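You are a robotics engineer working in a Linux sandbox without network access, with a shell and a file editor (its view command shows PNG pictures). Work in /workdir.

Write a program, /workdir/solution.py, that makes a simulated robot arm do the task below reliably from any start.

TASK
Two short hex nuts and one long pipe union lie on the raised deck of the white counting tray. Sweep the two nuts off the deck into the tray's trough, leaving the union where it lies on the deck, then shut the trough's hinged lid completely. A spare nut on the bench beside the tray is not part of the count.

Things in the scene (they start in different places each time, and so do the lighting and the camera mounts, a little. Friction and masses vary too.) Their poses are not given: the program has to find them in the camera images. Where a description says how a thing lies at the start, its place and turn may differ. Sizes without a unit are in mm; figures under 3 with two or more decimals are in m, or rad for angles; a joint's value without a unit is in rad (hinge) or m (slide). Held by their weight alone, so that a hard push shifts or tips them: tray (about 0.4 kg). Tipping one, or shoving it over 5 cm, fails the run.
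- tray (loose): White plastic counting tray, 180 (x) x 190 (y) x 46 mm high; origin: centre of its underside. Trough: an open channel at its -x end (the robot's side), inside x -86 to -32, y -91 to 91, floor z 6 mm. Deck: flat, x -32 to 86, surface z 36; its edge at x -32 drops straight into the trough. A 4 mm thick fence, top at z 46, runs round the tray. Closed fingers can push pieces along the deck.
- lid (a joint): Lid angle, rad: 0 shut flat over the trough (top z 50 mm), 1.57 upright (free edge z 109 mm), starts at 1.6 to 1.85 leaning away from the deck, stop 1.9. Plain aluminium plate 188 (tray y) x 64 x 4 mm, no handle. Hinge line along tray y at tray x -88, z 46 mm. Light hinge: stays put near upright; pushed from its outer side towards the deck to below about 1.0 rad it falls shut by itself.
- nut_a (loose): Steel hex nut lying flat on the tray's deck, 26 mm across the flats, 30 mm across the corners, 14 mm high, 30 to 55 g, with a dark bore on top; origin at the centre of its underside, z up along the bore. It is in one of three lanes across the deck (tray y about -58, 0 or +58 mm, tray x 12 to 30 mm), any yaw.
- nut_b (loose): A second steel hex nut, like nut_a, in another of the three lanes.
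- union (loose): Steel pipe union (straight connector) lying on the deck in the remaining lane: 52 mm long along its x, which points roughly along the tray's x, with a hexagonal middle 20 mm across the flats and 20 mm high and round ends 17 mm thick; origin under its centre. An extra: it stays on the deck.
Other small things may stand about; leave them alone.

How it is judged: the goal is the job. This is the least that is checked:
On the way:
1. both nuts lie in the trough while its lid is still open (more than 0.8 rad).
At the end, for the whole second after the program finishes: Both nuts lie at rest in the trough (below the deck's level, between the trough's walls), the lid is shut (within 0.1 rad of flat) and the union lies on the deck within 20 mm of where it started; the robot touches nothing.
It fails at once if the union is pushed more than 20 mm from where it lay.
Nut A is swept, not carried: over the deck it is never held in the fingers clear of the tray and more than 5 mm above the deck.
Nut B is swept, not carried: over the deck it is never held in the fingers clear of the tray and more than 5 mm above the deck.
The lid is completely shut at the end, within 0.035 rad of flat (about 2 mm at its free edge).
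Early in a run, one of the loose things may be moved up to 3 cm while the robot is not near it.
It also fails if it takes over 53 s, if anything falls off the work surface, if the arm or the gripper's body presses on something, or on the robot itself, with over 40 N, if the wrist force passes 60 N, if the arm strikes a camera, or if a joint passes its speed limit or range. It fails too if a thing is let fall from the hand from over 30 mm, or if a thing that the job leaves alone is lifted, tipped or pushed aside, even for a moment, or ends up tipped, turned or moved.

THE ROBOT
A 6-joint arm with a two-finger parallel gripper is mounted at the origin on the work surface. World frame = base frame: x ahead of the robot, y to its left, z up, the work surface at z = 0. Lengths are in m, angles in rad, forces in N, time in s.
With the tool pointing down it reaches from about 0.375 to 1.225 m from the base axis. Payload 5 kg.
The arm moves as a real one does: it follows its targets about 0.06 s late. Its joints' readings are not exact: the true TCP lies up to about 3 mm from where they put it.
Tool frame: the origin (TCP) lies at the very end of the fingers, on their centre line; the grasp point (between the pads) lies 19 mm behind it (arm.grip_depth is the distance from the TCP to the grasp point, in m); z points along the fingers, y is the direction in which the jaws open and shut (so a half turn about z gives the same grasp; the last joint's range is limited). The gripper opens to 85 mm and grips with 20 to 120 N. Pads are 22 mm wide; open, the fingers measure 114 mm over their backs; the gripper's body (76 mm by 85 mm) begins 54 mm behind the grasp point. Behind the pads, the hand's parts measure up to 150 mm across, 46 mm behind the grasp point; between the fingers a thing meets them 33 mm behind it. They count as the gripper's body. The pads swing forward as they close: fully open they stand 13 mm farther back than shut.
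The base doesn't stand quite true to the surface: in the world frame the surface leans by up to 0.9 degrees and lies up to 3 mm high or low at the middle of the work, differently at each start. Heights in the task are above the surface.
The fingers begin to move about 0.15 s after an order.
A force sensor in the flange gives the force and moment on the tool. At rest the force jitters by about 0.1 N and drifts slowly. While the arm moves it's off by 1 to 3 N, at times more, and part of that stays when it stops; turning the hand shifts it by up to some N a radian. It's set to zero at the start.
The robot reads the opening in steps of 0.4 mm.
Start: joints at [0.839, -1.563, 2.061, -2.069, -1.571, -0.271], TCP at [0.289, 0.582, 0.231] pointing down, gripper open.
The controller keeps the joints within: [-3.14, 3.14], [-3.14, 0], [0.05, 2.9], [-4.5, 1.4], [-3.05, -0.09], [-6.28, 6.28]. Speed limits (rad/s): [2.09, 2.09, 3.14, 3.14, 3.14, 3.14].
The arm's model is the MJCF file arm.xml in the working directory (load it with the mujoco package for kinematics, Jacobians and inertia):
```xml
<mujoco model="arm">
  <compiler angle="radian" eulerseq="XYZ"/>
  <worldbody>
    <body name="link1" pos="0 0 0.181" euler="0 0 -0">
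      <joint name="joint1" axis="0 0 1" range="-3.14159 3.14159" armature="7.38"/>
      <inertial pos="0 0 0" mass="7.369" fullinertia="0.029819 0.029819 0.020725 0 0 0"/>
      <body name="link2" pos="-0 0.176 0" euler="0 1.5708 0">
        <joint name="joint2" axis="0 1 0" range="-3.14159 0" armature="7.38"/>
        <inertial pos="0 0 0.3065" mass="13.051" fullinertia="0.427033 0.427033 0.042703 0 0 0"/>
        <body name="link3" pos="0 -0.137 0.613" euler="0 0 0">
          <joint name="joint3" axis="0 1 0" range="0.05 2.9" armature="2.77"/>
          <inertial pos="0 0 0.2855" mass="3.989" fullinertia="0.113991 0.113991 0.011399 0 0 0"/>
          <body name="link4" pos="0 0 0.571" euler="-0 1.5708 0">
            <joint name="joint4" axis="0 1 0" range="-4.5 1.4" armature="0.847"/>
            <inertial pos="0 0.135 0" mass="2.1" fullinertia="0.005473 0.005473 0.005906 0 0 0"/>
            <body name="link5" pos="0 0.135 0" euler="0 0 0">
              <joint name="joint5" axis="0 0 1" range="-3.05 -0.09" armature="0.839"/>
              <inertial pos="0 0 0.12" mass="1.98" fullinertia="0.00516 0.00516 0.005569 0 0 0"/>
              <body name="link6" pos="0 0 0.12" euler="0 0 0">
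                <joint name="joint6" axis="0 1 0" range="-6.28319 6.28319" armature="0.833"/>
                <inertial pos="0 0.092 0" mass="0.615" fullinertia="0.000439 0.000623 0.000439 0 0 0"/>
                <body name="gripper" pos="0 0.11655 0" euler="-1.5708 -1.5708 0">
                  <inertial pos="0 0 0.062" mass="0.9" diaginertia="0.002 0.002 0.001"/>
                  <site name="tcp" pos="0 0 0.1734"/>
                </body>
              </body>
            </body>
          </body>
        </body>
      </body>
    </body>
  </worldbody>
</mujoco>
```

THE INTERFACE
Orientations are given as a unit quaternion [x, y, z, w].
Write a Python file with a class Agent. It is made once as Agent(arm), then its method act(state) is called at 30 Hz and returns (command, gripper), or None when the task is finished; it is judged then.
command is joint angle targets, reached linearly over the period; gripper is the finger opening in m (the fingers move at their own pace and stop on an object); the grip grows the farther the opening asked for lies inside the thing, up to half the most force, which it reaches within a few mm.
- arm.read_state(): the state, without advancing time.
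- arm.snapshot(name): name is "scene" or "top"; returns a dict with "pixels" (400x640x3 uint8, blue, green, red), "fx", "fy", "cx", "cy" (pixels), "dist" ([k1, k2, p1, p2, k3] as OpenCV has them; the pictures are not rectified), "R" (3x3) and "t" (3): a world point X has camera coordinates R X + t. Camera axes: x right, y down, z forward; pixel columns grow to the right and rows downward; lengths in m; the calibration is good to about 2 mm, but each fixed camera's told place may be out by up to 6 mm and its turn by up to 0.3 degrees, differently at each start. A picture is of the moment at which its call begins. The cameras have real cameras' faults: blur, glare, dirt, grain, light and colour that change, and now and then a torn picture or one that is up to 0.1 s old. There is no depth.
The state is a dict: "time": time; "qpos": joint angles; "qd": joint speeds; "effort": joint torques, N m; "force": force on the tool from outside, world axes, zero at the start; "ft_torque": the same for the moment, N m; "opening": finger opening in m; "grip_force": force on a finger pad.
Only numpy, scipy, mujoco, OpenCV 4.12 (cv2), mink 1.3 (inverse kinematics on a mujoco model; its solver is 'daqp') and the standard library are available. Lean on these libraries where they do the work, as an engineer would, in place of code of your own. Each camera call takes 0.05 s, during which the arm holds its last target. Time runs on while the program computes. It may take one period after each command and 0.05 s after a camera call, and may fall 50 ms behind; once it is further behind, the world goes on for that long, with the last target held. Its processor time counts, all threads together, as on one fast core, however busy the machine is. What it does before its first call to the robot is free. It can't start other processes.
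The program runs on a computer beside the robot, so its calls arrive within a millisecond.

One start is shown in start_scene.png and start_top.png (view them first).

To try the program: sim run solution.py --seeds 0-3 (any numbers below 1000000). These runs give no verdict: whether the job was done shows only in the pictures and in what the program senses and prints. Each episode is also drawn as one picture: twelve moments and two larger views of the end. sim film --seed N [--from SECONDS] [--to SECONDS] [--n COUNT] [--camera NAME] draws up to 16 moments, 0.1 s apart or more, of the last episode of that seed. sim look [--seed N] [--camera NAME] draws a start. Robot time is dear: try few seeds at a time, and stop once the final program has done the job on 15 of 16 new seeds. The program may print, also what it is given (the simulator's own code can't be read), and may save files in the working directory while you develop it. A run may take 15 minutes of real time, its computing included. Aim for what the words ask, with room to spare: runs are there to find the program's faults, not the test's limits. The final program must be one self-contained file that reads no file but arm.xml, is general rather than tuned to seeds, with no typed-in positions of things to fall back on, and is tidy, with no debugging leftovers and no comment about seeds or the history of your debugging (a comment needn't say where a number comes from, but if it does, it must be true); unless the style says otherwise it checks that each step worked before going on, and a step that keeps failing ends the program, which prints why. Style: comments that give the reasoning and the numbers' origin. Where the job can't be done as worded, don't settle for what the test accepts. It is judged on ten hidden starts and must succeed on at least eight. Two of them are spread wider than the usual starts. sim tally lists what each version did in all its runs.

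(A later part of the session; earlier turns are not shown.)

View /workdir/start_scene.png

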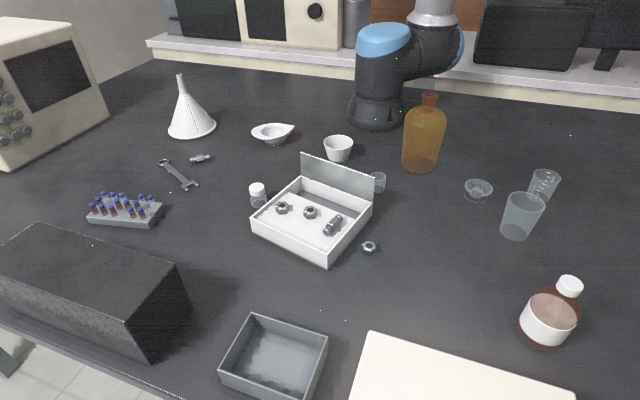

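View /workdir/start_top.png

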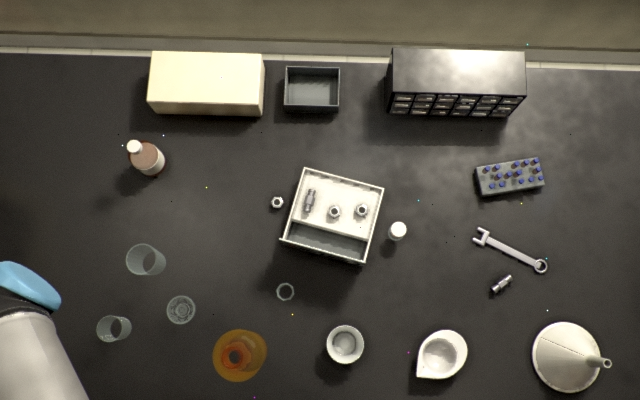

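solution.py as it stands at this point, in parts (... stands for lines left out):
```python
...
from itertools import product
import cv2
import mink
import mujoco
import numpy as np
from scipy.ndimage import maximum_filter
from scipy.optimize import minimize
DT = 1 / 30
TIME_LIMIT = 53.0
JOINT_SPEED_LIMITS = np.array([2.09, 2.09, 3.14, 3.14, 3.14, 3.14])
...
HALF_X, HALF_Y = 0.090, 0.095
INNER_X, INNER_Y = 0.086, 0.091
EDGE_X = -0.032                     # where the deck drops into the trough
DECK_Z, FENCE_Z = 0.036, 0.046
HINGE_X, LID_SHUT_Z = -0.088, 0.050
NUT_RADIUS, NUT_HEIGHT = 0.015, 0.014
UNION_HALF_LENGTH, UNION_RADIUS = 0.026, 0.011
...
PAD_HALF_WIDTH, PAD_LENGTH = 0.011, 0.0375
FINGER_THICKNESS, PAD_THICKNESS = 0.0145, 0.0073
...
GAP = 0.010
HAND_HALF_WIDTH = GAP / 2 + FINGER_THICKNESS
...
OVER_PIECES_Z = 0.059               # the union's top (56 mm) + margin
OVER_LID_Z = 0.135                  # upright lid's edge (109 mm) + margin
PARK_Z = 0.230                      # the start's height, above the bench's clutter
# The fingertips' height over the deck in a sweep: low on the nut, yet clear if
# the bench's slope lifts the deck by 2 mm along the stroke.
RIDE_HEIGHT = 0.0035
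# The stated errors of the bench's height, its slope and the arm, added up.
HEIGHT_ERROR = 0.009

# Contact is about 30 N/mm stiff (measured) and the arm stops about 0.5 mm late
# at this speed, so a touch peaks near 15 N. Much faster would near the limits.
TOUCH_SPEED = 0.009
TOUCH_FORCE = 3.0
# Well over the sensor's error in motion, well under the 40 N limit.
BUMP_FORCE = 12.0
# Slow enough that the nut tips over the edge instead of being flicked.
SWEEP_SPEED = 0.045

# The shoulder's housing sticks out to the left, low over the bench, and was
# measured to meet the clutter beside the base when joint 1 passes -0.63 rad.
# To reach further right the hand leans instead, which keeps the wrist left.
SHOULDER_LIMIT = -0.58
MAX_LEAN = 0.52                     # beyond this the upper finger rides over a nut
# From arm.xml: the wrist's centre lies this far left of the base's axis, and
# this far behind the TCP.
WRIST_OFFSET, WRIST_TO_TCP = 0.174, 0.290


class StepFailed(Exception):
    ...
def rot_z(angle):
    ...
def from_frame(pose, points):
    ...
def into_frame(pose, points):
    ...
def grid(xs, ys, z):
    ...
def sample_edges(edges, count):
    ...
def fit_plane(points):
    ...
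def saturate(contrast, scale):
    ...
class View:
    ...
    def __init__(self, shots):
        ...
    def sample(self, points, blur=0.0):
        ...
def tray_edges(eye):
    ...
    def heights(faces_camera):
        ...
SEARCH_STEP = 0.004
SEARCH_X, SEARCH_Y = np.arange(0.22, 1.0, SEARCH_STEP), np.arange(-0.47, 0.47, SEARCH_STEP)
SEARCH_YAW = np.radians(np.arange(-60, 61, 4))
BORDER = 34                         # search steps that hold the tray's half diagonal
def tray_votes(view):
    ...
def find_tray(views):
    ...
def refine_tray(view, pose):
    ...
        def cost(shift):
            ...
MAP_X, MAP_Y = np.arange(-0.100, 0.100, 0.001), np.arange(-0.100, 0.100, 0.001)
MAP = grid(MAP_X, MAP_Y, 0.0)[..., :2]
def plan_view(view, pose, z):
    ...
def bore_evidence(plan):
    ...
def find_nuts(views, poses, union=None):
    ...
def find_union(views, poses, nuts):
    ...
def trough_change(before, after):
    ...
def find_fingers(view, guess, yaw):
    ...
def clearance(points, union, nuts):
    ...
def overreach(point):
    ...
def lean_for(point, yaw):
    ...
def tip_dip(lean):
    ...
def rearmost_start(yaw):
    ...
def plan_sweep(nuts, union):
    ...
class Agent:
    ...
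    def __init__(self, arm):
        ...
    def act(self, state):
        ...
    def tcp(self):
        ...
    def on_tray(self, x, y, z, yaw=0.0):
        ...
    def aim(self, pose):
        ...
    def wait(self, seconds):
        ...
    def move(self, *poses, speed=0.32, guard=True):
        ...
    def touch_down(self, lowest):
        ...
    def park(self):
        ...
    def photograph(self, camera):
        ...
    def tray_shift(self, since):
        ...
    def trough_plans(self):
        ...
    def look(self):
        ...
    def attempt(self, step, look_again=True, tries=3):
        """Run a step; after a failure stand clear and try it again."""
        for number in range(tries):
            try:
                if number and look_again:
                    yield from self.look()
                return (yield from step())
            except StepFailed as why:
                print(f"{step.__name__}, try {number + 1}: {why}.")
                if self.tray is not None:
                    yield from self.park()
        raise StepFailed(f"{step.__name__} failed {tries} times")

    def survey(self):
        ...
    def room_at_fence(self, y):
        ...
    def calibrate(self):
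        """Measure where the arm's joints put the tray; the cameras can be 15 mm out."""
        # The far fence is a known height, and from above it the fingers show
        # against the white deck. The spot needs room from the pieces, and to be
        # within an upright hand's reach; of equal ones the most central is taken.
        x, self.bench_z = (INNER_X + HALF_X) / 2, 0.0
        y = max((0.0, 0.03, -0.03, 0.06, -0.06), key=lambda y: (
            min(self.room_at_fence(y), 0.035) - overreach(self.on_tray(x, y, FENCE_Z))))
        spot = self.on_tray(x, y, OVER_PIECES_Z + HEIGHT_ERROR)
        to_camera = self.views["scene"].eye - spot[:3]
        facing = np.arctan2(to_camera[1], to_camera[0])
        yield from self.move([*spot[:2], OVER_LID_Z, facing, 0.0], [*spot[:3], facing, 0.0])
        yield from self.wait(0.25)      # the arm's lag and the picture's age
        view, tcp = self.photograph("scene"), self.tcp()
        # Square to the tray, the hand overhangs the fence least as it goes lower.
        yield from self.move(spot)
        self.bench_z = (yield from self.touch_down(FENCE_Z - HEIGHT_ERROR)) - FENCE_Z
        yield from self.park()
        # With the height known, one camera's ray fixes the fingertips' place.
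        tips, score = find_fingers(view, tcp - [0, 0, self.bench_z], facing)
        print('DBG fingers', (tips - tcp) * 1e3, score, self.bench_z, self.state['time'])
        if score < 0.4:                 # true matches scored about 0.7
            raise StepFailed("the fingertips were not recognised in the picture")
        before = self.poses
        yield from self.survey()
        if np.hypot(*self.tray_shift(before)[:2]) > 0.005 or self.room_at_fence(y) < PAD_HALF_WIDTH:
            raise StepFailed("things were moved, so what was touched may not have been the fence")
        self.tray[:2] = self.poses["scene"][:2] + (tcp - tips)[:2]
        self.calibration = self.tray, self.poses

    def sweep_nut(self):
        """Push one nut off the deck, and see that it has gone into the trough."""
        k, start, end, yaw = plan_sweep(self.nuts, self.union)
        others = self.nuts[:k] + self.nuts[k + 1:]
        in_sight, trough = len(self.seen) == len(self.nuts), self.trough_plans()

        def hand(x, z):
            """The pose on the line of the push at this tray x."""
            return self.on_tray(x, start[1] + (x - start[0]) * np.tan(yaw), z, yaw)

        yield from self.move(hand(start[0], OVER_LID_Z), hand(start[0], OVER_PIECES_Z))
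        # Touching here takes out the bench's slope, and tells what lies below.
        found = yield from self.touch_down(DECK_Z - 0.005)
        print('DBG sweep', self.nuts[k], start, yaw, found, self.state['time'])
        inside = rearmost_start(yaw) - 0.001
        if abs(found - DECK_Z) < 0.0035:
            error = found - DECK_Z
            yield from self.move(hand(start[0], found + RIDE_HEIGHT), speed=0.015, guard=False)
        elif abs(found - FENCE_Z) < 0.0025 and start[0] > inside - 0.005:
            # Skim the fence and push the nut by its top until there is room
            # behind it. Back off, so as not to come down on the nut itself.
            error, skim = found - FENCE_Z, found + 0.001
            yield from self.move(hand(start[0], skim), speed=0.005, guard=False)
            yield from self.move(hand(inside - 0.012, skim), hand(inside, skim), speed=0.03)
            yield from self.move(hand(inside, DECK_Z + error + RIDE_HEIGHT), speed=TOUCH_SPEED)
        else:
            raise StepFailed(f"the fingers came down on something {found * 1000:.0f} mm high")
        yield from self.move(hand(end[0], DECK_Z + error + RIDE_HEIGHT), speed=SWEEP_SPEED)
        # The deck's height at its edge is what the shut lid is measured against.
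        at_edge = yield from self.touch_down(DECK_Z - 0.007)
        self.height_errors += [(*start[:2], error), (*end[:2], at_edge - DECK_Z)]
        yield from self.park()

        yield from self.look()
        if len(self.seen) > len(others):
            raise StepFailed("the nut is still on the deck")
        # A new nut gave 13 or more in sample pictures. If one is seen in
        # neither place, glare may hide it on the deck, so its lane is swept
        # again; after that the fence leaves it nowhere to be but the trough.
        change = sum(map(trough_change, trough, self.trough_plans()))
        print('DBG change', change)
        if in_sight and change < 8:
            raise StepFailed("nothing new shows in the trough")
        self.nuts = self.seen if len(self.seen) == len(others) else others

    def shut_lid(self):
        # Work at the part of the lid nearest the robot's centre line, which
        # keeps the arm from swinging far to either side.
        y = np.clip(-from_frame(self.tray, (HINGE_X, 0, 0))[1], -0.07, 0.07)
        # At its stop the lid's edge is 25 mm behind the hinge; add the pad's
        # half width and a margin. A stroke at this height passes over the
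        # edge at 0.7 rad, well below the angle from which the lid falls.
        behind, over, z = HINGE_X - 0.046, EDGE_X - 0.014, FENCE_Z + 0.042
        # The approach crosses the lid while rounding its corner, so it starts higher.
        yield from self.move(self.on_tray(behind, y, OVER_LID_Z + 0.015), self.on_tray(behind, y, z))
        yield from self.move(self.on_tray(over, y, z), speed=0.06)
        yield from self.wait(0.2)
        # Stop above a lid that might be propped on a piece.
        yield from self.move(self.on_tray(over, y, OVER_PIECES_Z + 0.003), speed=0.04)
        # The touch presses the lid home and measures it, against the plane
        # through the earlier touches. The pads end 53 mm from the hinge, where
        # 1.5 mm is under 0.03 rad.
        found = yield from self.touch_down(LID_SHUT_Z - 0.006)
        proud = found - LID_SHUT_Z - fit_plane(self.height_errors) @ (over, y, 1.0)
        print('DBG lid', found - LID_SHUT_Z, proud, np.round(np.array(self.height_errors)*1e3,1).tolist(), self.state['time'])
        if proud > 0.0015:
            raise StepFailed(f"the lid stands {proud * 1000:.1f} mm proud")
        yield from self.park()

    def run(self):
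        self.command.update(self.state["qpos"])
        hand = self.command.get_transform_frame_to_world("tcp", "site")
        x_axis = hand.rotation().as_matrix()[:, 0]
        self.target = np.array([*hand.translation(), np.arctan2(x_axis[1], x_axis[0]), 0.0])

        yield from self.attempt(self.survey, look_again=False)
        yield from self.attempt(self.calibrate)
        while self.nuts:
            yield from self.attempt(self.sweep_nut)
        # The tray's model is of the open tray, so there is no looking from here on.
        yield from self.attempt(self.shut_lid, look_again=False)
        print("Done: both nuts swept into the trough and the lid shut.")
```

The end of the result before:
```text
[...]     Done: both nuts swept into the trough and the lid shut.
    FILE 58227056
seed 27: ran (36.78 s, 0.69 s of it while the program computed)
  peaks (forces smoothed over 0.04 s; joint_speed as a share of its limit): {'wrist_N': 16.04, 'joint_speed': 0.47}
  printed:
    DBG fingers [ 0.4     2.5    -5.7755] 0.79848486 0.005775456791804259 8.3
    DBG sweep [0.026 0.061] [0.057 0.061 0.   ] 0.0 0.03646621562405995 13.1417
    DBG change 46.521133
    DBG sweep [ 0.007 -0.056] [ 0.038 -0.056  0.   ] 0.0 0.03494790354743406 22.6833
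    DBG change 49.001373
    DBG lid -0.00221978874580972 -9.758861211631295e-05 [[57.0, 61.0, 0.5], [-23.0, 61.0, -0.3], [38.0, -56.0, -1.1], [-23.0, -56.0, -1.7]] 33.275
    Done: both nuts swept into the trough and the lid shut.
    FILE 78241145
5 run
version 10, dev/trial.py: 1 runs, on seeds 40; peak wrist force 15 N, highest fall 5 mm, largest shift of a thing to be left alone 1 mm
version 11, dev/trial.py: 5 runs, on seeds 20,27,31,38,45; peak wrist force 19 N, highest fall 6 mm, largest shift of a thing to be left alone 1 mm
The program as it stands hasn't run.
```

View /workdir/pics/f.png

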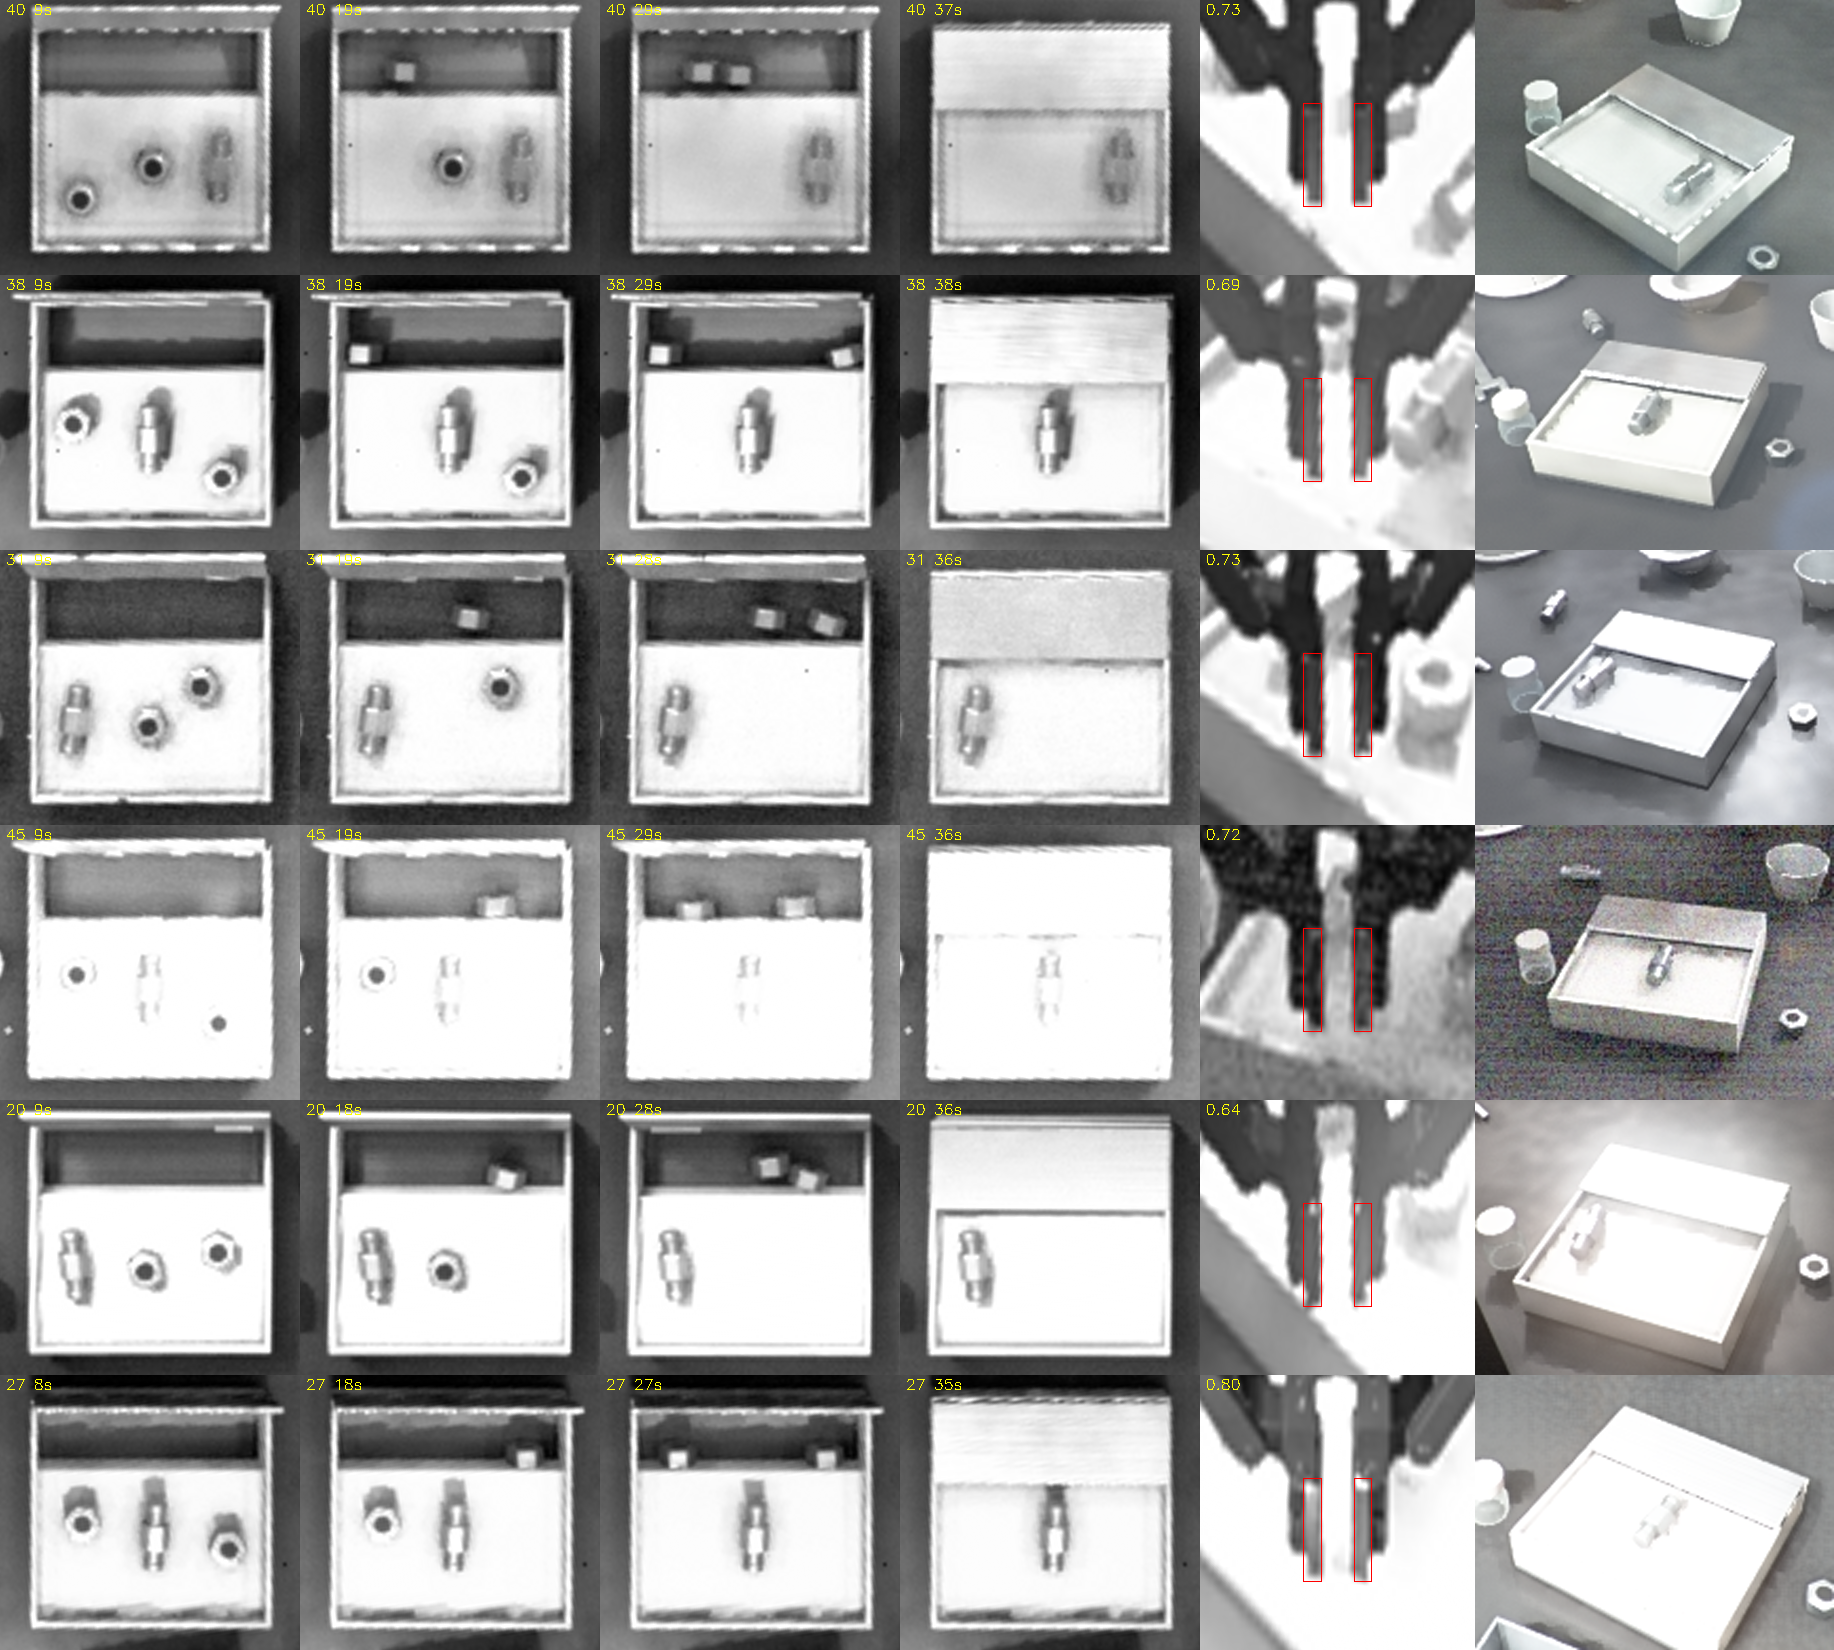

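```bash
cd /workdir; python - <<'E'
s=''.join(l for l in open('solution.py') if "print('DBG" not in l)
def rep(a,b):
    global s
    assert s.count(a)==1,(s.count(a),a)
    s=s.replace(a,b)
rep("# true matches scored about 0.7","# sample pictures scored 0.6 to 0.8")
rep("so a touch peaks near 15 N. Much faster would near the limits.","so a touch peaks at 15 to 20 N. Much faster would near the limits.")
rep("# beyond this the upper finger rides over a nut","# much more and the upper pad would miss the nut")
rep("edge at 0.7 rad, well below","edge at about 0.7 rad, well below")
rep('''        self.nuts = self.seen if len(self.seen) == len(others) else others
''','''        self.nuts = self.seen if len(self.seen) == len(others) else others
        print(f"{self.state['time']:.0f} s: nut swept, {len(self.nuts)} left on the deck.")
''')
rep('''        yield from self.park()

    def run''','''        print(f"{self.state['time']:.0f} s: lid shut, {proud * 1000:+.1f} mm from flat.")
        yield from self.park()

    def run''')
rep('''        print("Done: both nuts swept into the trough and the lid shut.")\n''','')
open('solution.py','w').write(s)
E
cat solution.py | head -330; awk 'length>100{print FILENAME": "FNR": "length}' solution.py
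```

```bash
cd /workdir; tail -n +331 solution.py
```

```text
"""Sweep two hex nuts into the counting tray's trough, then shut its lid.

1. Fit a model of the tray in each camera and find the pieces in the tray's own
   frame, where the cameras' mounting errors cancel.
2. Tie that frame to the arm: see the fingertips in the scene camera, and touch
   the fence for the height.
3. Push each nut over the deck's edge with nearly shut fingers; look again.
4. Tip the lid over, press it home, and check by touch that it lies flat.

Lengths are in m. A planar pose is (x, y, yaw).
"""
from itertools import product

import cv2
import mink
import mujoco
import numpy as np
from scipy.ndimage import maximum_filter
from scipy.optimize import minimize

DT = 1 / 30
TIME_LIMIT = 53.0
JOINT_SPEED_LIMITS = np.array([2.09, 2.09, 3.14, 3.14, 3.14, 3.14])

# Tray and pieces, from the task's description (tray frame).
HALF_X, HALF_Y = 0.090, 0.095
INNER_X, INNER_Y = 0.086, 0.091
EDGE_X = -0.032                     # where the deck drops into the trough
DECK_Z, FENCE_Z = 0.036, 0.046
HINGE_X, LID_SHUT_Z = -0.088, 0.050
NUT_RADIUS, NUT_HEIGHT = 0.015, 0.014
UNION_HALF_LENGTH, UNION_RADIUS = 0.026, 0.011

# Fingers. Pad width and length are from the description, and so is the finger's
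# thickness, (114 - 85) / 2 mm. The grey pad's share of it is from the pictures.
PAD_HALF_WIDTH, PAD_LENGTH = 0.011, 0.0375
FINGER_THICKNESS, PAD_THICKNESS = 0.0145, 0.0073
# Narrower than a nut's 15 mm side, so the nut cannot wedge between the pads,
# yet it is pushed at two points and so keeps its course.
GAP = 0.010
HAND_HALF_WIDTH = GAP / 2 + FINGER_THICKNESS

# Fingertip heights above the bench.
OVER_PIECES_Z = 0.059               # the union's top (56 mm) + margin
OVER_LID_Z = 0.135                  # upright lid's edge (109 mm) + margin
PARK_Z = 0.230                      # the start's height, above the bench's clutter

# The fingertips' height over the deck in a sweep: low on the nut, yet clear if
# the bench's slope lifts the deck by 2 mm along the stroke.
RIDE_HEIGHT = 0.0035
# The stated errors of the bench's height, its slope and the arm, added up.
HEIGHT_ERROR = 0.009

# Contact is about 30 N/mm stiff (measured) and the arm stops about 0.5 mm late
# at this speed, so a touch peaks at 15 to 20 N. Much faster would near the limits.
TOUCH_SPEED = 0.009
TOUCH_FORCE = 3.0
# Well over the sensor's error in motion, well under the 40 N limit.
BUMP_FORCE = 12.0
# Slow enough that the nut tips over the edge instead of being flicked.
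SWEEP_SPEED = 0.045

# The shoulder's housing sticks out to the left, low over the bench, and was
# measured to meet the clutter beside the base when joint 1 passes -0.63 rad.
# To reach further right the hand leans instead, which keeps the wrist left.
SHOULDER_LIMIT = -0.58
MAX_LEAN = 0.52                     # much more and the upper pad would miss the nut
# From arm.xml: the wrist's centre lies this far left of the base's axis, and
# this far behind the TCP.
WRIST_OFFSET, WRIST_TO_TCP = 0.174, 0.290


class StepFailed(Exception):
    """A step cannot be completed; the message says why."""


# ---------------------------------------------------------------- geometry

def rot_z(angle):
    c, s = np.cos(angle), np.sin(angle)
    return np.array([[c, -s, 0], [s, c, 0], [0, 0, 1]])


def from_frame(pose, points):
    return np.asarray(points) @ rot_z(pose[2]).T + [pose[0], pose[1], 0]


def into_frame(pose, points):
    return (np.asarray(points) - [pose[0], pose[1], 0]) @ rot_z(pose[2])


def grid(xs, ys, z):
    x, y = np.meshgrid(xs, ys, indexing="ij")
    return np.stack([x, y, np.full_like(x, z)], axis=-1)


def sample_edges(edges, count):
    """Points and normals along edges given as (start, end, normal)."""
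    points = [np.linspace(a, b, count + 2)[1:-1] for a, b, _ in edges]
    normals = [np.tile(n, (count, 1)) for _, _, n in edges]
    return np.concatenate(points), np.concatenate(normals).astype(float)


def fit_plane(points):
    """(a, b, c) of z = a x + b y + c; level in any direction the points do not span."""
    points = np.array(points)
    mean = points.mean(axis=0)
    slope = np.linalg.lstsq(points[:, :2] - mean[:2], points[:, 2] - mean[2], rcond=0.1)[0]
    return np.append(slope, mean[2] - slope @ mean[:2])


def saturate(contrast, scale):
    """Squash to (-1, 1), so that a faint edge under glare still gets its vote."""
    return contrast / (np.abs(contrast) + scale)


# ------------------------------------------------------------------ vision

class View:
    """One camera's picture of a still scene."""

    def __init__(self, shots):
        self.cal = shots[0]
        self.eye = -self.cal["R"].T @ self.cal["t"]
        # The median of a few shots drops a torn or stale one, and some grain.
        greys = [cv2.cvtColor(s["pixels"], cv2.COLOR_BGR2GRAY) for s in shots]
        self.grey = np.median(greys, axis=0).astype(np.float32)

    def sample(self, points, blur=0.0):
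        """Brightness at an (m, n, 3) array of world points; blur is in pixels."""
        # Written out because cv2.projectPoints also builds a Jacobian, which
        # is too slow for whole grids.
        c = self.cal
        cam = points @ c["R"].T + c["t"]
        x, y = cam[..., 0] / cam[..., 2], cam[..., 1] / cam[..., 2]
        k1, k2, p1, p2, k3 = c["dist"]
        r2 = np.minimum(x * x + y * y, 1.5)     # the model folds back far outside
        radial = 1 + r2 * (k1 + r2 * (k2 + r2 * k3))
        u = c["fx"] * (x * radial + 2 * p1 * x * y + p2 * (r2 + 2 * x * x)) + c["cx"]
        v = c["fy"] * (y * radial + p1 * (r2 + 2 * y * y) + 2 * p2 * x * y) + c["cy"]
        image = cv2.GaussianBlur(self.grey, (0, 0), blur) if blur else self.grey
        return cv2.remap(image, u.astype(np.float32), v.astype(np.float32),
                         cv2.INTER_CUBIC, borderMode=cv2.BORDER_REPLICATE)


def tray_edges(eye):
    """The tray's edges seen from eye (tray frame); normals point to the bright side.

    The hinge side is left out, as the lid hides it.
    """
    # A wall turned to the camera shows its foot against the bench too.
    def heights(faces_camera):
        return (FENCE_Z, 0.0) if faces_camera else (FENCE_Z,)

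    edges = [((EDGE_X, -0.08, DECK_Z), (EDGE_X, 0.08, DECK_Z), (1, 0, 0))]
    for z in heights(eye[0] > HALF_X):
        edges.append(((HALF_X, -HALF_Y, z), (HALF_X, HALF_Y, z), (-1, 0, 0)))
    for side in (-1, 1):
        for z in heights(side * eye[1] > HALF_Y):
            y = side * HALF_Y
            edges.append(((-0.07, y, z), (HALF_X, y, z), (0, -side, 0)))
    return edges


# The search for the tray: the bench ahead of the robot, trough towards the robot.
SEARCH_STEP = 0.004
SEARCH_X, SEARCH_Y = np.arange(0.22, 1.0, SEARCH_STEP), np.arange(-0.47, 0.47, SEARCH_STEP)
SEARCH_YAW = np.radians(np.arange(-60, 61, 4))
BORDER = 34                         # search steps that hold the tray's half diagonal


def tray_votes(view):
    """How well the picture's edges fit the tray at every (yaw, x, y) of the search."""
    slopes = {}
    for z in (0.0, DECK_Z, FENCE_Z):
        plan = cv2.GaussianBlur(view.sample(grid(SEARCH_X, SEARCH_Y, z), 0.7), (0, 0), 1.0)
        slope = np.stack(np.gradient(plan))
        slopes[z] = slope / (np.linalg.norm(slope, axis=0) + 4)
    rows, cols = len(SEARCH_X) - 2 * BORDER, len(SEARCH_Y) - 2 * BORDER
    votes = np.zeros((len(SEARCH_YAW), rows, cols), np.float32)
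    for layer, yaw in zip(votes, SEARCH_YAW):
        eye = into_frame((SEARCH_X.mean(), SEARCH_Y.mean(), yaw), view.eye)
        points, normals = sample_edges(tray_edges(eye), 12)
        for p, n in zip(points @ rot_z(yaw).T, np.float32(normals @ rot_z(yaw).T)):
            i, j = np.round(p[:2] / SEARCH_STEP).astype(int) + BORDER
            slope = slopes[min(slopes, key=lambda z: abs(z - p[2]))][:, i:i + rows, j:j + cols]
            layer += n[0] * slope[0] + n[1] * slope[1]
        layer /= len(points)
    return votes


def find_tray(views):
    """Each camera's own tray pose and edge score.

    The cameras choose the spot together, so that glare in one cannot hand the
    match to another bright box. Each may then differ from it by 16 mm, about
    the sum of its stated errors.
    """
    slack = (3, 9, 9)
    votes = {c: tray_votes(view) for c, view in views.items()}
    joint = sum(maximum_filter(v, slack) for v in votes.values())
    near = maximum_filter(joint == joint.max(), slack)
    fits = {}
    for c, view in views.items():
        k, i, j = np.unravel_index(np.argmax(votes[c] * near), near.shape)
        guess = np.array([SEARCH_X[i + BORDER], SEARCH_Y[j + BORDER], SEARCH_YAW[k]])
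        fits[c] = refine_tray(view, guess)
    return fits


def refine_tray(view, pose):
    """Tray pose and its edge score (up to 1), from a guess within a few mm."""
    points, normals = sample_edges(tray_edges(into_frame(pose, view.eye)), 30)
    unit = np.array([0.001, 0.001, 0.01])       # each moves the fence about 1 mm
    for blur, reach in ((1.5, 0.003), (0.0, 0.0015)):
        probes = np.stack([points + reach * normals, points - reach * normals])

        def cost(shift):
            bright, dark = view.sample(from_frame(pose + shift * unit, probes), blur)
            return -saturate(bright - dark, 25).mean()

        simplex = np.vstack([np.zeros(3), np.eye(3) * reach * 1000])
        fit = minimize(cost, np.zeros(3), method="Nelder-Mead",
                       options=dict(initial_simplex=simplex, xatol=0.1, fatol=1e-3))
        pose = pose + fit.x * unit
    return pose, -fit.fun


# The tray's inside at 1 mm a cell, with a rim for the filters below.
MAP_X, MAP_Y = np.arange(-0.100, 0.100, 0.001), np.arange(-0.100, 0.100, 0.001)
MAP = grid(MAP_X, MAP_Y, 0.0)[..., :2]


def plan_view(view, pose, z):
    """The picture laid out on the tray's plane at height z."""
    return view.sample(from_frame(pose, grid(MAP_X, MAP_Y, z)))


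def bore_evidence(plan):
    """How well each spot matches a dark 13 mm disc within a nut's top face."""
    radius = np.hypot(*np.mgrid[-10:11, -10:11])
    window = (radius <= 9.5) / np.sum(radius <= 9.5)
    disc = np.tanh((radius - 6.5) / 1.5)
    disc -= np.sum(disc * window)
    disc /= np.sqrt(np.sum(disc ** 2 * window))
    plan = cv2.GaussianBlur(plan, (0, 0), 1.3).astype(float)
    variance = cv2.filter2D(plan ** 2, -1, window) - cv2.filter2D(plan, -1, window) ** 2
    # Normalised correlation, with a floor for grain on a bare surface.
    match = np.maximum(cv2.filter2D(plan, -1, disc * window), 0) / np.sqrt(variance + 1.5 ** 2)
    # As a log-likelihood, one clear view outweighs two half matches.
    return -np.log(1 - match ** 2)


def find_nuts(views, poses, union=None):
    """Positions of the nuts on the deck (two at most), in the tray's frame."""
    # Summed over the cameras, since glare can wash the bores out in either;
    # the dilation forgives a millimetre's disagreement between them.
    evidence = sum(cv2.dilate(bore_evidence(plan_view(views[c], poses[c], DECK_Z + NUT_HEIGHT)),
                              np.ones((3, 3))) for c in views)
    x, y = MAP[..., 0], MAP[..., 1]
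    evidence[(x < EDGE_X + 0.004) | (x > INNER_X - 0.010) | (abs(y) > INNER_Y - 0.010)] = 0
    if union is not None:           # its round ends are the nearest thing to a bore
        local = abs(into_frame(union, grid(MAP_X, MAP_Y, 0.0)))
        evidence[(local[..., 0] < UNION_HALF_LENGTH) & (local[..., 1] < UNION_RADIUS)] = 0
    nuts = []
    # In sample pictures bores scored over 3, and everything else under 2.
    while len(nuts) < 2 and evidence.max() > 2.2:
        nuts.append(MAP[np.unravel_index(evidence.argmax(), evidence.shape)])
        evidence[np.linalg.norm(MAP - nuts[-1], axis=-1) < 1.5 * NUT_RADIUS] = 0
    return nuts


def find_union(views, poses, nuts):
    """Pose of the bar that best covers what is neither white deck nor nut."""
    x, y = MAP[..., 0], MAP[..., 1]
    deck = (x > EDGE_X + 0.012) & (x < INNER_X - 0.006) & (abs(y) < INNER_Y - 0.012)
    for nut in nuts:
        deck &= np.linalg.norm(MAP - nut, axis=-1) > NUT_RADIUS + 0.006
    marks = np.zeros(deck.shape, np.float32)
    for c in views:
        plan = plan_view(views[c], poses[c], DECK_Z + UNION_RADIUS)
        # Closing with a square wider than the union gives the bare deck's shade.
        dark = cv2.morphologyEx(plan, cv2.MORPH_BLACKHAT, np.ones((41, 41), np.uint8))
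        # Shining steel can be as bright as the deck, but is more broken up.
        rough = cv2.morphologyEx(plan, cv2.MORPH_GRADIENT, np.ones((5, 5), np.uint8))
        marks += saturate(dark + rough, 80) * deck
    offsets = np.arange(-0.032, 0.0325, 0.001)
    best = (-np.inf, None)
    for yaw in np.radians(np.arange(-24, 25, 6)):
        local = abs(into_frame((0, 0, yaw), grid(offsets, offsets, 0.0)))
        bar = np.float32((local[..., 0] < UNION_HALF_LENGTH) & (local[..., 1] < UNION_RADIUS))
        _, score, _, (j, i) = cv2.minMaxLoc(cv2.filter2D(marks, -1, bar / bar.sum()))
        if score > best[0]:
            best = (score, np.array([*MAP[i, j], yaw]))
    return best[1]


def trough_change(before, after):
    """Size of the largest new mark between two plan views, in units of their grain."""
    rows = slice(*np.searchsorted(MAP_X, (-INNER_X, EDGE_X)))
    cols = slice(*np.searchsorted(MAP_Y, (-INNER_Y, INNER_Y)))
    before, after = (cv2.GaussianBlur(plan, (0, 0), 1.0) for plan in (before, after))
    # The light and the exposure drift between looks.
    after = after / np.median((after[rows, cols] + 1) / (before[rows, cols] + 1))
    grain = np.median(abs(after - before)[rows, cols]) + 1
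    # Only what no pixel within 2 mm explains counts, so edges may be misaligned.
    reach = np.ones((5, 5))
    novel = np.maximum(after - cv2.dilate(before, reach), cv2.erode(before, reach) - after)
    return cv2.blur(np.maximum(novel, 0), (13, 13))[rows, cols].max() / grain


def find_fingers(view, guess, yaw):
    """Where the picture shows the TCP (at guess's height), and the edge score.

    The hand's x axis must point at the camera. Each finger then shows as a grey
    pad with a black back that ends about 5 mm above the tip (from the pictures).
    """
    front, back = PAD_HALF_WIDTH, 0.0075
    inner, middle, outer = GAP / 2 + 0.001, GAP / 2 + PAD_THICKNESS, HAND_HALF_WIDTH
    edges = []
    for s in (-1, 1):
        edges += [
            ((back, s * outer, 0.008), (back, s * outer, 0.028), (0, s, 0)),
            ((front, s * middle, 0.010), (front, s * middle, 0.035), (0, -s, 0)),
            ((back, s * middle, 0.005), (back, s * outer, 0.005), (0, 0, -1)),
            ((front, s * inner, 0.0), (front, s * middle, 0.0), (0, 0, -1)),
            ((front, s * inner, PAD_LENGTH), (front, s * middle, PAD_LENGTH), (0, 0, -1)),
        ]
    points, normals = sample_edges(edges, 4)
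    reach = normals * [0, 0.002, 0.003]     # about a pixel; heights are foreshortened
solution.py: 460: 102
solution.py: 655: 101
```

```text
    offsets = np.arange(-0.022, 0.0221, 0.0007)
    trials = grid(offsets, offsets, 0.0).reshape(-1, 1, 3) + guess
    bright, dark = (view.sample(trials + (points + s * reach) @ rot_z(yaw).T) for s in (1, -1))
    score = saturate(bright - dark, 25).mean(axis=1)
    return trials[score.argmax(), 0], score.max()


# ---------------------------------------------------------------- planning

def clearance(points, union, nuts):
    """Least distance from (n, 3) tray-frame points to the union and the nuts."""
    local = abs(into_frame(union, points))
    along = np.maximum(local[:, 0] - (UNION_HALF_LENGTH - UNION_RADIUS / 2), 0)
    distances = [np.hypot(along, local[:, 1]).min() - UNION_RADIUS]
    distances += [np.linalg.norm(points[:, :2] - n, axis=1).min() - NUT_RADIUS for n in nuts]
    return min(distances)


def overreach(point):
    """How far right of an upright hand's reach, at the shoulder's limit, a point lies."""
    return max(WRIST_OFFSET - rot_z(SHOULDER_LIMIT)[:, 1] @ point[:3], 0.0)


def lean_for(point, yaw):
    """The sideways lean that lets the hand reach point within the shoulder's limit."""
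    lever = WRIST_TO_TCP * max(np.cos(yaw - SHOULDER_LIMIT), 0.1)
    return np.arcsin(min(overreach(point) / lever, np.sin(MAX_LEAN)))


def tip_dip(lean):
    """How far a leaning hand's lower pad reaches below the TCP."""
    return (GAP / 2 + PAD_THICKNESS) * np.sin(lean)


def rearmost_start(yaw):
    """The largest tray x at which the fingers come down 4 mm clear of the far fence."""
    return INNER_X - 0.004 - PAD_HALF_WIDTH * np.cos(yaw) - HAND_HALF_WIDTH * abs(np.sin(yaw))


def plan_sweep(nuts, union):
    """The safest straight push: (the nut's index, start, end, hand yaw).

    Straight at the trough is preferred. Slanted or off-centre pushes are for a
    nut that lies close to a neighbour or to the side fence.
    """
    options = []
    for k, degrees, shift in product(range(len(nuts)), (0, -8, 8, -16, 16, -24, 24),
                                     (0, -0.003, 0.003, -0.006, 0.006, -0.009, 0.009)):
        yaw = np.radians(degrees)
        back, side, _ = rot_z(yaw).T
        nut = np.append(nuts[k], 0.0)
        start = nut + (NUT_RADIUS + PAD_HALF_WIDTH + 0.005) * back + shift * side
        # Fingers that will not fit behind the nut start on top of the fence,
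        # above which the nut stands 4 mm proud. They must then clearly cover it.
        if start[0] > rearmost_start(yaw):
            x = np.clip(start[0], INNER_X - 0.004, HALF_X + PAD_HALF_WIDTH - 0.003)
            start = start + back * (x - start[0]) / back[0]
        # The pads' front ends just past the edge: nothing is left to hold the nut.
        end = start - back * (start[0] - (EDGE_X + PAD_HALF_WIDTH - 0.002)) / back[0]

        middle = np.linspace(start + PAD_HALF_WIDTH * back, end - PAD_HALF_WIDTH * back, 30)
        swept = np.concatenate([middle + w * HAND_HALF_WIDTH * side for w in (-1, 0, 1)])
        to_fence = INNER_Y - abs(swept[:, 1]).max()
        to_pieces = clearance(swept, union, nuts[:k] + nuts[k + 1:])
        # Room beyond a few mm earns nothing. The fence weighs most, because
        # fingers that catch it would drag the tray.
        merit = (4 * min(to_fence, 0.004) + min(to_pieces, 0.008)
                 - 0.5 * abs(shift) - 0.0002 * abs(degrees))
        options.append((merit, (k, start, end, yaw)))
    return max(options, key=lambda option: option[0])[1]


# ------------------------------------------------------------------- agent

class Agent:
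    """Runs the job as a generator that yields once per control period."""

    def __init__(self, arm):
        self.arm = arm
        model = mujoco.MjModel.from_xml_path("arm.xml")
        self.command = mink.Configuration(model)
        self.measured = mink.Configuration(model)
        self.tcp_task = mink.FrameTask("tcp", "site", position_cost=1.0, orientation_cost=1.0)
        self.limits = [mink.ConfigurationLimit(model)]
        self.job = self.run()
        self.state = None
        self.target = None      # the commanded hand pose
        self.views, self.poses = {}, {}     # per camera: its picture, its tray pose
        self.nuts = []          # the nuts still to be swept, where they were last seen
        self.seen = []          # the nuts that the latest look showed on the deck
        self.union = None
        self.tray = None        # the tray's pose as the arm's joints would put it
        self.bench_z = 0.0      # likewise the height of its underside
        self.height_errors = []     # (tray x, y, height felt minus height expected)
        self.calibration = None     # self.tray and self.poses when last tied together

    def act(self, state):
        self.state = state
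        try:
            if state["time"] > TIME_LIMIT - 1.5:    # leaves the second of judging
                raise StepFailed("out of time")
            next(self.job)
        except StopIteration:
            return None
        except StepFailed as why:
            print(f"Stopped: {why}.")
            return None
        return self.command.q, GAP

    # Motion. A hand pose is (x, y, z, yaw, lean): the fingers point down, the
    # jaws lie along the yawed y axis, and the hand leans towards +y. z is the
    # height of the fingers' lowest point.

    def tcp(self):
        self.measured.update(self.state["qpos"])
        return self.measured.get_transform_frame_to_world("tcp", "site").translation().copy()

    def on_tray(self, x, y, z, yaw=0.0):
        """The hand pose for a place given in the tray's frame."""
        point, yaw = from_frame(self.tray, (x, y, z + self.bench_z)), self.tray[2] + yaw
        return np.array([*point, yaw, lean_for(point, yaw)])

    def aim(self, pose):
        x, y, z, yaw, lean = pose
        turn = mink.SO3.from_z_radians(yaw) @ mink.SO3.from_x_radians(np.pi - lean)
        tcp = np.array([x, y, z + tip_dip(lean)])
        self.tcp_task.set_target(mink.SE3.from_rotation_and_translation(turn, tcp))
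        before = self.command.q
        for _ in range(2):
            step = mink.solve_ik(self.command, [self.tcp_task], 1.0, "daqp", 1e-9, limits=self.limits)
            self.command.integrate_inplace(step, 1.0)
        if np.any(abs(self.command.q - before) > 0.9 * JOINT_SPEED_LIMITS * DT):
            self.command.update(before)
            raise StepFailed("a move would need too fast a joint")
        self.target = np.array(pose)

    def wait(self, seconds):
        for _ in range(round(seconds / DT)):
            yield

    def move(self, *poses, speed=0.32, guard=True):
        """Minimum-jerk straight legs, at this mean speed, with rounded corners."""
        origin, force = self.target, self.state["force"]
        legs = np.diff([origin, *poses], axis=0)
        lengths = np.linalg.norm(legs[:, :3], axis=1)
        # Besides the speed, these hold the peak acceleration (5.8 L / T^2) to
        # 1.5 m/s^2, and the mean turning rate to 0.7 rad/s.
        times = np.max([lengths / speed, np.sqrt(lengths * 5.8 / 1.5) + DT,
                        abs(legs[:, 3:]).max(axis=1) / 0.7], axis=0)
        overlaps = 0.35 * np.minimum(times[:-1], times[1:])
        starts = np.append(0, np.cumsum(times[:-1] - overlaps))
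        for t in np.arange(DT, starts[-1] + times[-1] + DT, DT):
            u = np.clip((t - starts) / times, 0, 1)
            self.aim(origin + (u ** 3 * (10 - 15 * u + 6 * u * u)) @ legs)
            yield
            if guard and np.linalg.norm(self.state["force"] - force) > BUMP_FORCE:
                raise StepFailed("the hand bumped into something")

    def touch_down(self, lowest):
        """Creep down to contact and return its tray-frame height, at least lowest."""
        yield from self.wait(0.15)      # the last move's force error dies away
        forces = [self.state["force"][2]]
        # Against a recent reading, so that the sensor's drift does not count.
        while forces[-1] - min(forces[-15:]) < TOUCH_FORCE:
            if self.target[2] - self.bench_z < lowest:
                raise StepFailed("the fingers found nothing where the tray should be")
            self.aim(self.target - [0, 0, TOUCH_SPEED * DT, 0, 0])
            yield
            forces.append(self.state["force"][2])
        return self.tcp()[2] - tip_dip(self.target[4]) - self.bench_z

    def park(self):
        """Rise, then stand off to the left, where the arm hides the tray from neither camera."""
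        clear = self.target.copy()
        clear[2] = max(clear[2], OVER_LID_Z)
        # From the arm's model: here the forearm clears the top camera's sight lines.
        aside = [self.tray[0] - 0.03, 0.39 + 0.7 * self.tray[1], PARK_Z, self.tray[2], 0.0]
        # Unguarded: it only leads away, and may begin with the fingers pressing.
        yield from self.move(clear, aside, guard=False)

    # Sensing.

    def photograph(self, camera):
        return View([self.arm.snapshot(camera) for _ in range(3)])

    def tray_shift(self, since):
        """How the tray has moved from the cameras' earlier poses.

        A real move shows in both cameras, a fit upset by glare in only one, so
        the smaller is taken.
        """
        return min((self.poses[c] - since[c] for c in since), key=lambda d: np.hypot(*d[:2]))

    def trough_plans(self):
        # A nut that lands on edge has its top just below the deck.
        return [plan_view(self.views[c], self.poses[c], DECK_Z - 0.004) for c in self.views]

    def look(self):
        """Find the tray and the pieces afresh: any of them may have been moved."""
        yield from self.wait(0.1)       # a picture may be this old
        self.views = {camera: self.photograph(camera) for camera in ("top", "scene")}
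        fits = find_tray(self.views)
        # The two scores came to 0.85 or more in sample pictures, glare included.
        if sum(score for _, score in fits.values()) < 0.6:
            raise StepFailed("the tray was not recognised")
        self.poses = {c: pose for c, (pose, _) in fits.items()}
        if self.calibration is None:
            self.tray = np.mean(list(self.poses.values()), axis=0)
            self.seen = find_nuts(self.views, self.poses)
        else:
            tray, poses = self.calibration
            self.tray = tray + self.tray_shift(poses)
            self.seen = find_nuts(self.views, self.poses, self.union)
        if len(self.seen) == len(self.nuts):
            self.nuts = self.seen
        self.union = find_union(self.views, self.poses, self.seen)
        yield

    # The steps.

    def attempt(self, step, look_again=True, tries=3):
        """Run a step; after a failure stand clear and try it again."""
        for number in range(tries):
            try:
                if number and look_again:
                    yield from self.look()
                return (yield from step())
            except StepFailed as why:
                print(f"{step.__name__}, try {number + 1}: {why}.")
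                if self.tray is not None:
                    yield from self.park()
        raise StepFailed(f"{step.__name__} failed {tries} times")

    def survey(self):
        yield from self.look()
        if len(self.seen) != 2:
            raise StepFailed(f"{len(self.seen)} of the two nuts seen on the deck")
        self.nuts = self.seen

    def room_at_fence(self, y):
        return clearance(np.array([[INNER_X, y, 0.0]]), self.union, self.nuts)

    def calibrate(self):
        """Measure where the arm's joints put the tray; the cameras can be 15 mm out."""
        # The far fence is a known height, and from above it the fingers show
        # against the white deck. The spot needs room from the pieces, and to be
        # within an upright hand's reach; of equal ones the most central is taken.
        x, self.bench_z = (INNER_X + HALF_X) / 2, 0.0
        y = max((0.0, 0.03, -0.03, 0.06, -0.06), key=lambda y: (
            min(self.room_at_fence(y), 0.035) - overreach(self.on_tray(x, y, FENCE_Z))))
        spot = self.on_tray(x, y, OVER_PIECES_Z + HEIGHT_ERROR)
        to_camera = self.views["scene"].eye - spot[:3]
        facing = np.arctan2(to_camera[1], to_camera[0])
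        yield from self.move([*spot[:2], OVER_LID_Z, facing, 0.0], [*spot[:3], facing, 0.0])
        yield from self.wait(0.25)      # the arm's lag and the picture's age
        view, tcp = self.photograph("scene"), self.tcp()
        # Square to the tray, the hand overhangs the fence least as it goes lower.
        yield from self.move(spot)
        self.bench_z = (yield from self.touch_down(FENCE_Z - HEIGHT_ERROR)) - FENCE_Z
        yield from self.park()
        # With the height known, one camera's ray fixes the fingertips' place.
        tips, score = find_fingers(view, tcp - [0, 0, self.bench_z], facing)
        if score < 0.4:                 # sample pictures scored 0.6 to 0.8
            raise StepFailed("the fingertips were not recognised in the picture")
        before = self.poses
        yield from self.survey()
        if np.hypot(*self.tray_shift(before)[:2]) > 0.005 or self.room_at_fence(y) < PAD_HALF_WIDTH:
            raise StepFailed("things were moved, so what was touched may not have been the fence")
        self.tray[:2] = self.poses["scene"][:2] + (tcp - tips)[:2]
        self.calibration = self.tray, self.poses

    def sweep_nut(self):
        """Push one nut off the deck, and see that it has gone into the trough."""
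        k, start, end, yaw = plan_sweep(self.nuts, self.union)
        others = self.nuts[:k] + self.nuts[k + 1:]
        in_sight, trough = len(self.seen) == len(self.nuts), self.trough_plans()

        def hand(x, z):
            """The pose on the line of the push at this tray x."""
            return self.on_tray(x, start[1] + (x - start[0]) * np.tan(yaw), z, yaw)

        yield from self.move(hand(start[0], OVER_LID_Z), hand(start[0], OVER_PIECES_Z))
        # Touching here takes out the bench's slope, and tells what lies below.
        found = yield from self.touch_down(DECK_Z - 0.005)
        inside = rearmost_start(yaw) - 0.001
        if abs(found - DECK_Z) < 0.0035:
            error = found - DECK_Z
            yield from self.move(hand(start[0], found + RIDE_HEIGHT), speed=0.015, guard=False)
        elif abs(found - FENCE_Z) < 0.0025 and start[0] > inside - 0.005:
            # Skim the fence and push the nut by its top until there is room
            # behind it. Back off, so as not to come down on the nut itself.
            error, skim = found - FENCE_Z, found + 0.001
            yield from self.move(hand(start[0], skim), speed=0.005, guard=False)
            yield from self.move(hand(inside - 0.012, skim), hand(inside, skim), speed=0.03)
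            yield from self.move(hand(inside, DECK_Z + error + RIDE_HEIGHT), speed=TOUCH_SPEED)
        else:
            raise StepFailed(f"the fingers came down on something {found * 1000:.0f} mm high")
        yield from self.move(hand(end[0], DECK_Z + error + RIDE_HEIGHT), speed=SWEEP_SPEED)
        # The deck's height at its edge is what the shut lid is measured against.
        at_edge = yield from self.touch_down(DECK_Z - 0.007)
        self.height_errors += [(*start[:2], error), (*end[:2], at_edge - DECK_Z)]
        yield from self.park()

        yield from self.look()
        if len(self.seen) > len(others):
            raise StepFailed("the nut is still on the deck")
        # A new nut gave 13 or more in sample pictures. If one is seen in
        # neither place, glare may hide it on the deck, so its lane is swept
        # again; after that the fence leaves it nowhere to be but the trough.
        change = sum(map(trough_change, trough, self.trough_plans()))
        if in_sight and change < 8:
            raise StepFailed("nothing new shows in the trough")
        self.nuts = self.seen if len(self.seen) == len(others) else others
        print(f"{self.state['time']:.0f} s: nut swept, {len(self.nuts)} left on the deck.")

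    def shut_lid(self):
        # Work at the part of the lid nearest the robot's centre line, which
        # keeps the arm from swinging far to either side.
        y = np.clip(-from_frame(self.tray, (HINGE_X, 0, 0))[1], -0.07, 0.07)
        # At its stop the lid's edge is 25 mm behind the hinge; add the pad's
        # half width and a margin. A stroke at this height passes over the
        # edge at about 0.7 rad, well below the angle from which the lid falls.
        behind, over, z = HINGE_X - 0.046, EDGE_X - 0.014, FENCE_Z + 0.042
        # The approach crosses the lid while rounding its corner, so it starts higher.
        yield from self.move(self.on_tray(behind, y, OVER_LID_Z + 0.015), self.on_tray(behind, y, z))
        yield from self.move(self.on_tray(over, y, z), speed=0.06)
        yield from self.wait(0.2)
        # Stop above a lid that might be propped on a piece.
        yield from self.move(self.on_tray(over, y, OVER_PIECES_Z + 0.003), speed=0.04)
        # The touch presses the lid home and measures it, against the plane
        # through the earlier touches. The pads end 53 mm from the hinge, where
        # 1.5 mm is under 0.03 rad.
        found = yield from self.touch_down(LID_SHUT_Z - 0.006)
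        proud = found - LID_SHUT_Z - fit_plane(self.height_errors) @ (over, y, 1.0)
        if proud > 0.0015:
            raise StepFailed(f"the lid stands {proud * 1000:.1f} mm proud")
        print(f"{self.state['time']:.0f} s: lid shut, {proud * 1000:+.1f} mm from flat.")
        yield from self.park()

    def run(self):
        self.command.update(self.state["qpos"])
        hand = self.command.get_transform_frame_to_world("tcp", "site")
        x_axis = hand.rotation().as_matrix()[:, 0]
        self.target = np.array([*hand.translation(), np.arctan2(x_axis[1], x_axis[0]), 0.0])

        yield from self.attempt(self.survey, look_again=False)
        yield from self.attempt(self.calibrate)
        while self.nuts:
            yield from self.attempt(self.sweep_nut)
        # The tray's model is of the open tray, so there is no looking from here on.
        yield from self.attempt(self.shut_lid, look_again=False)
```

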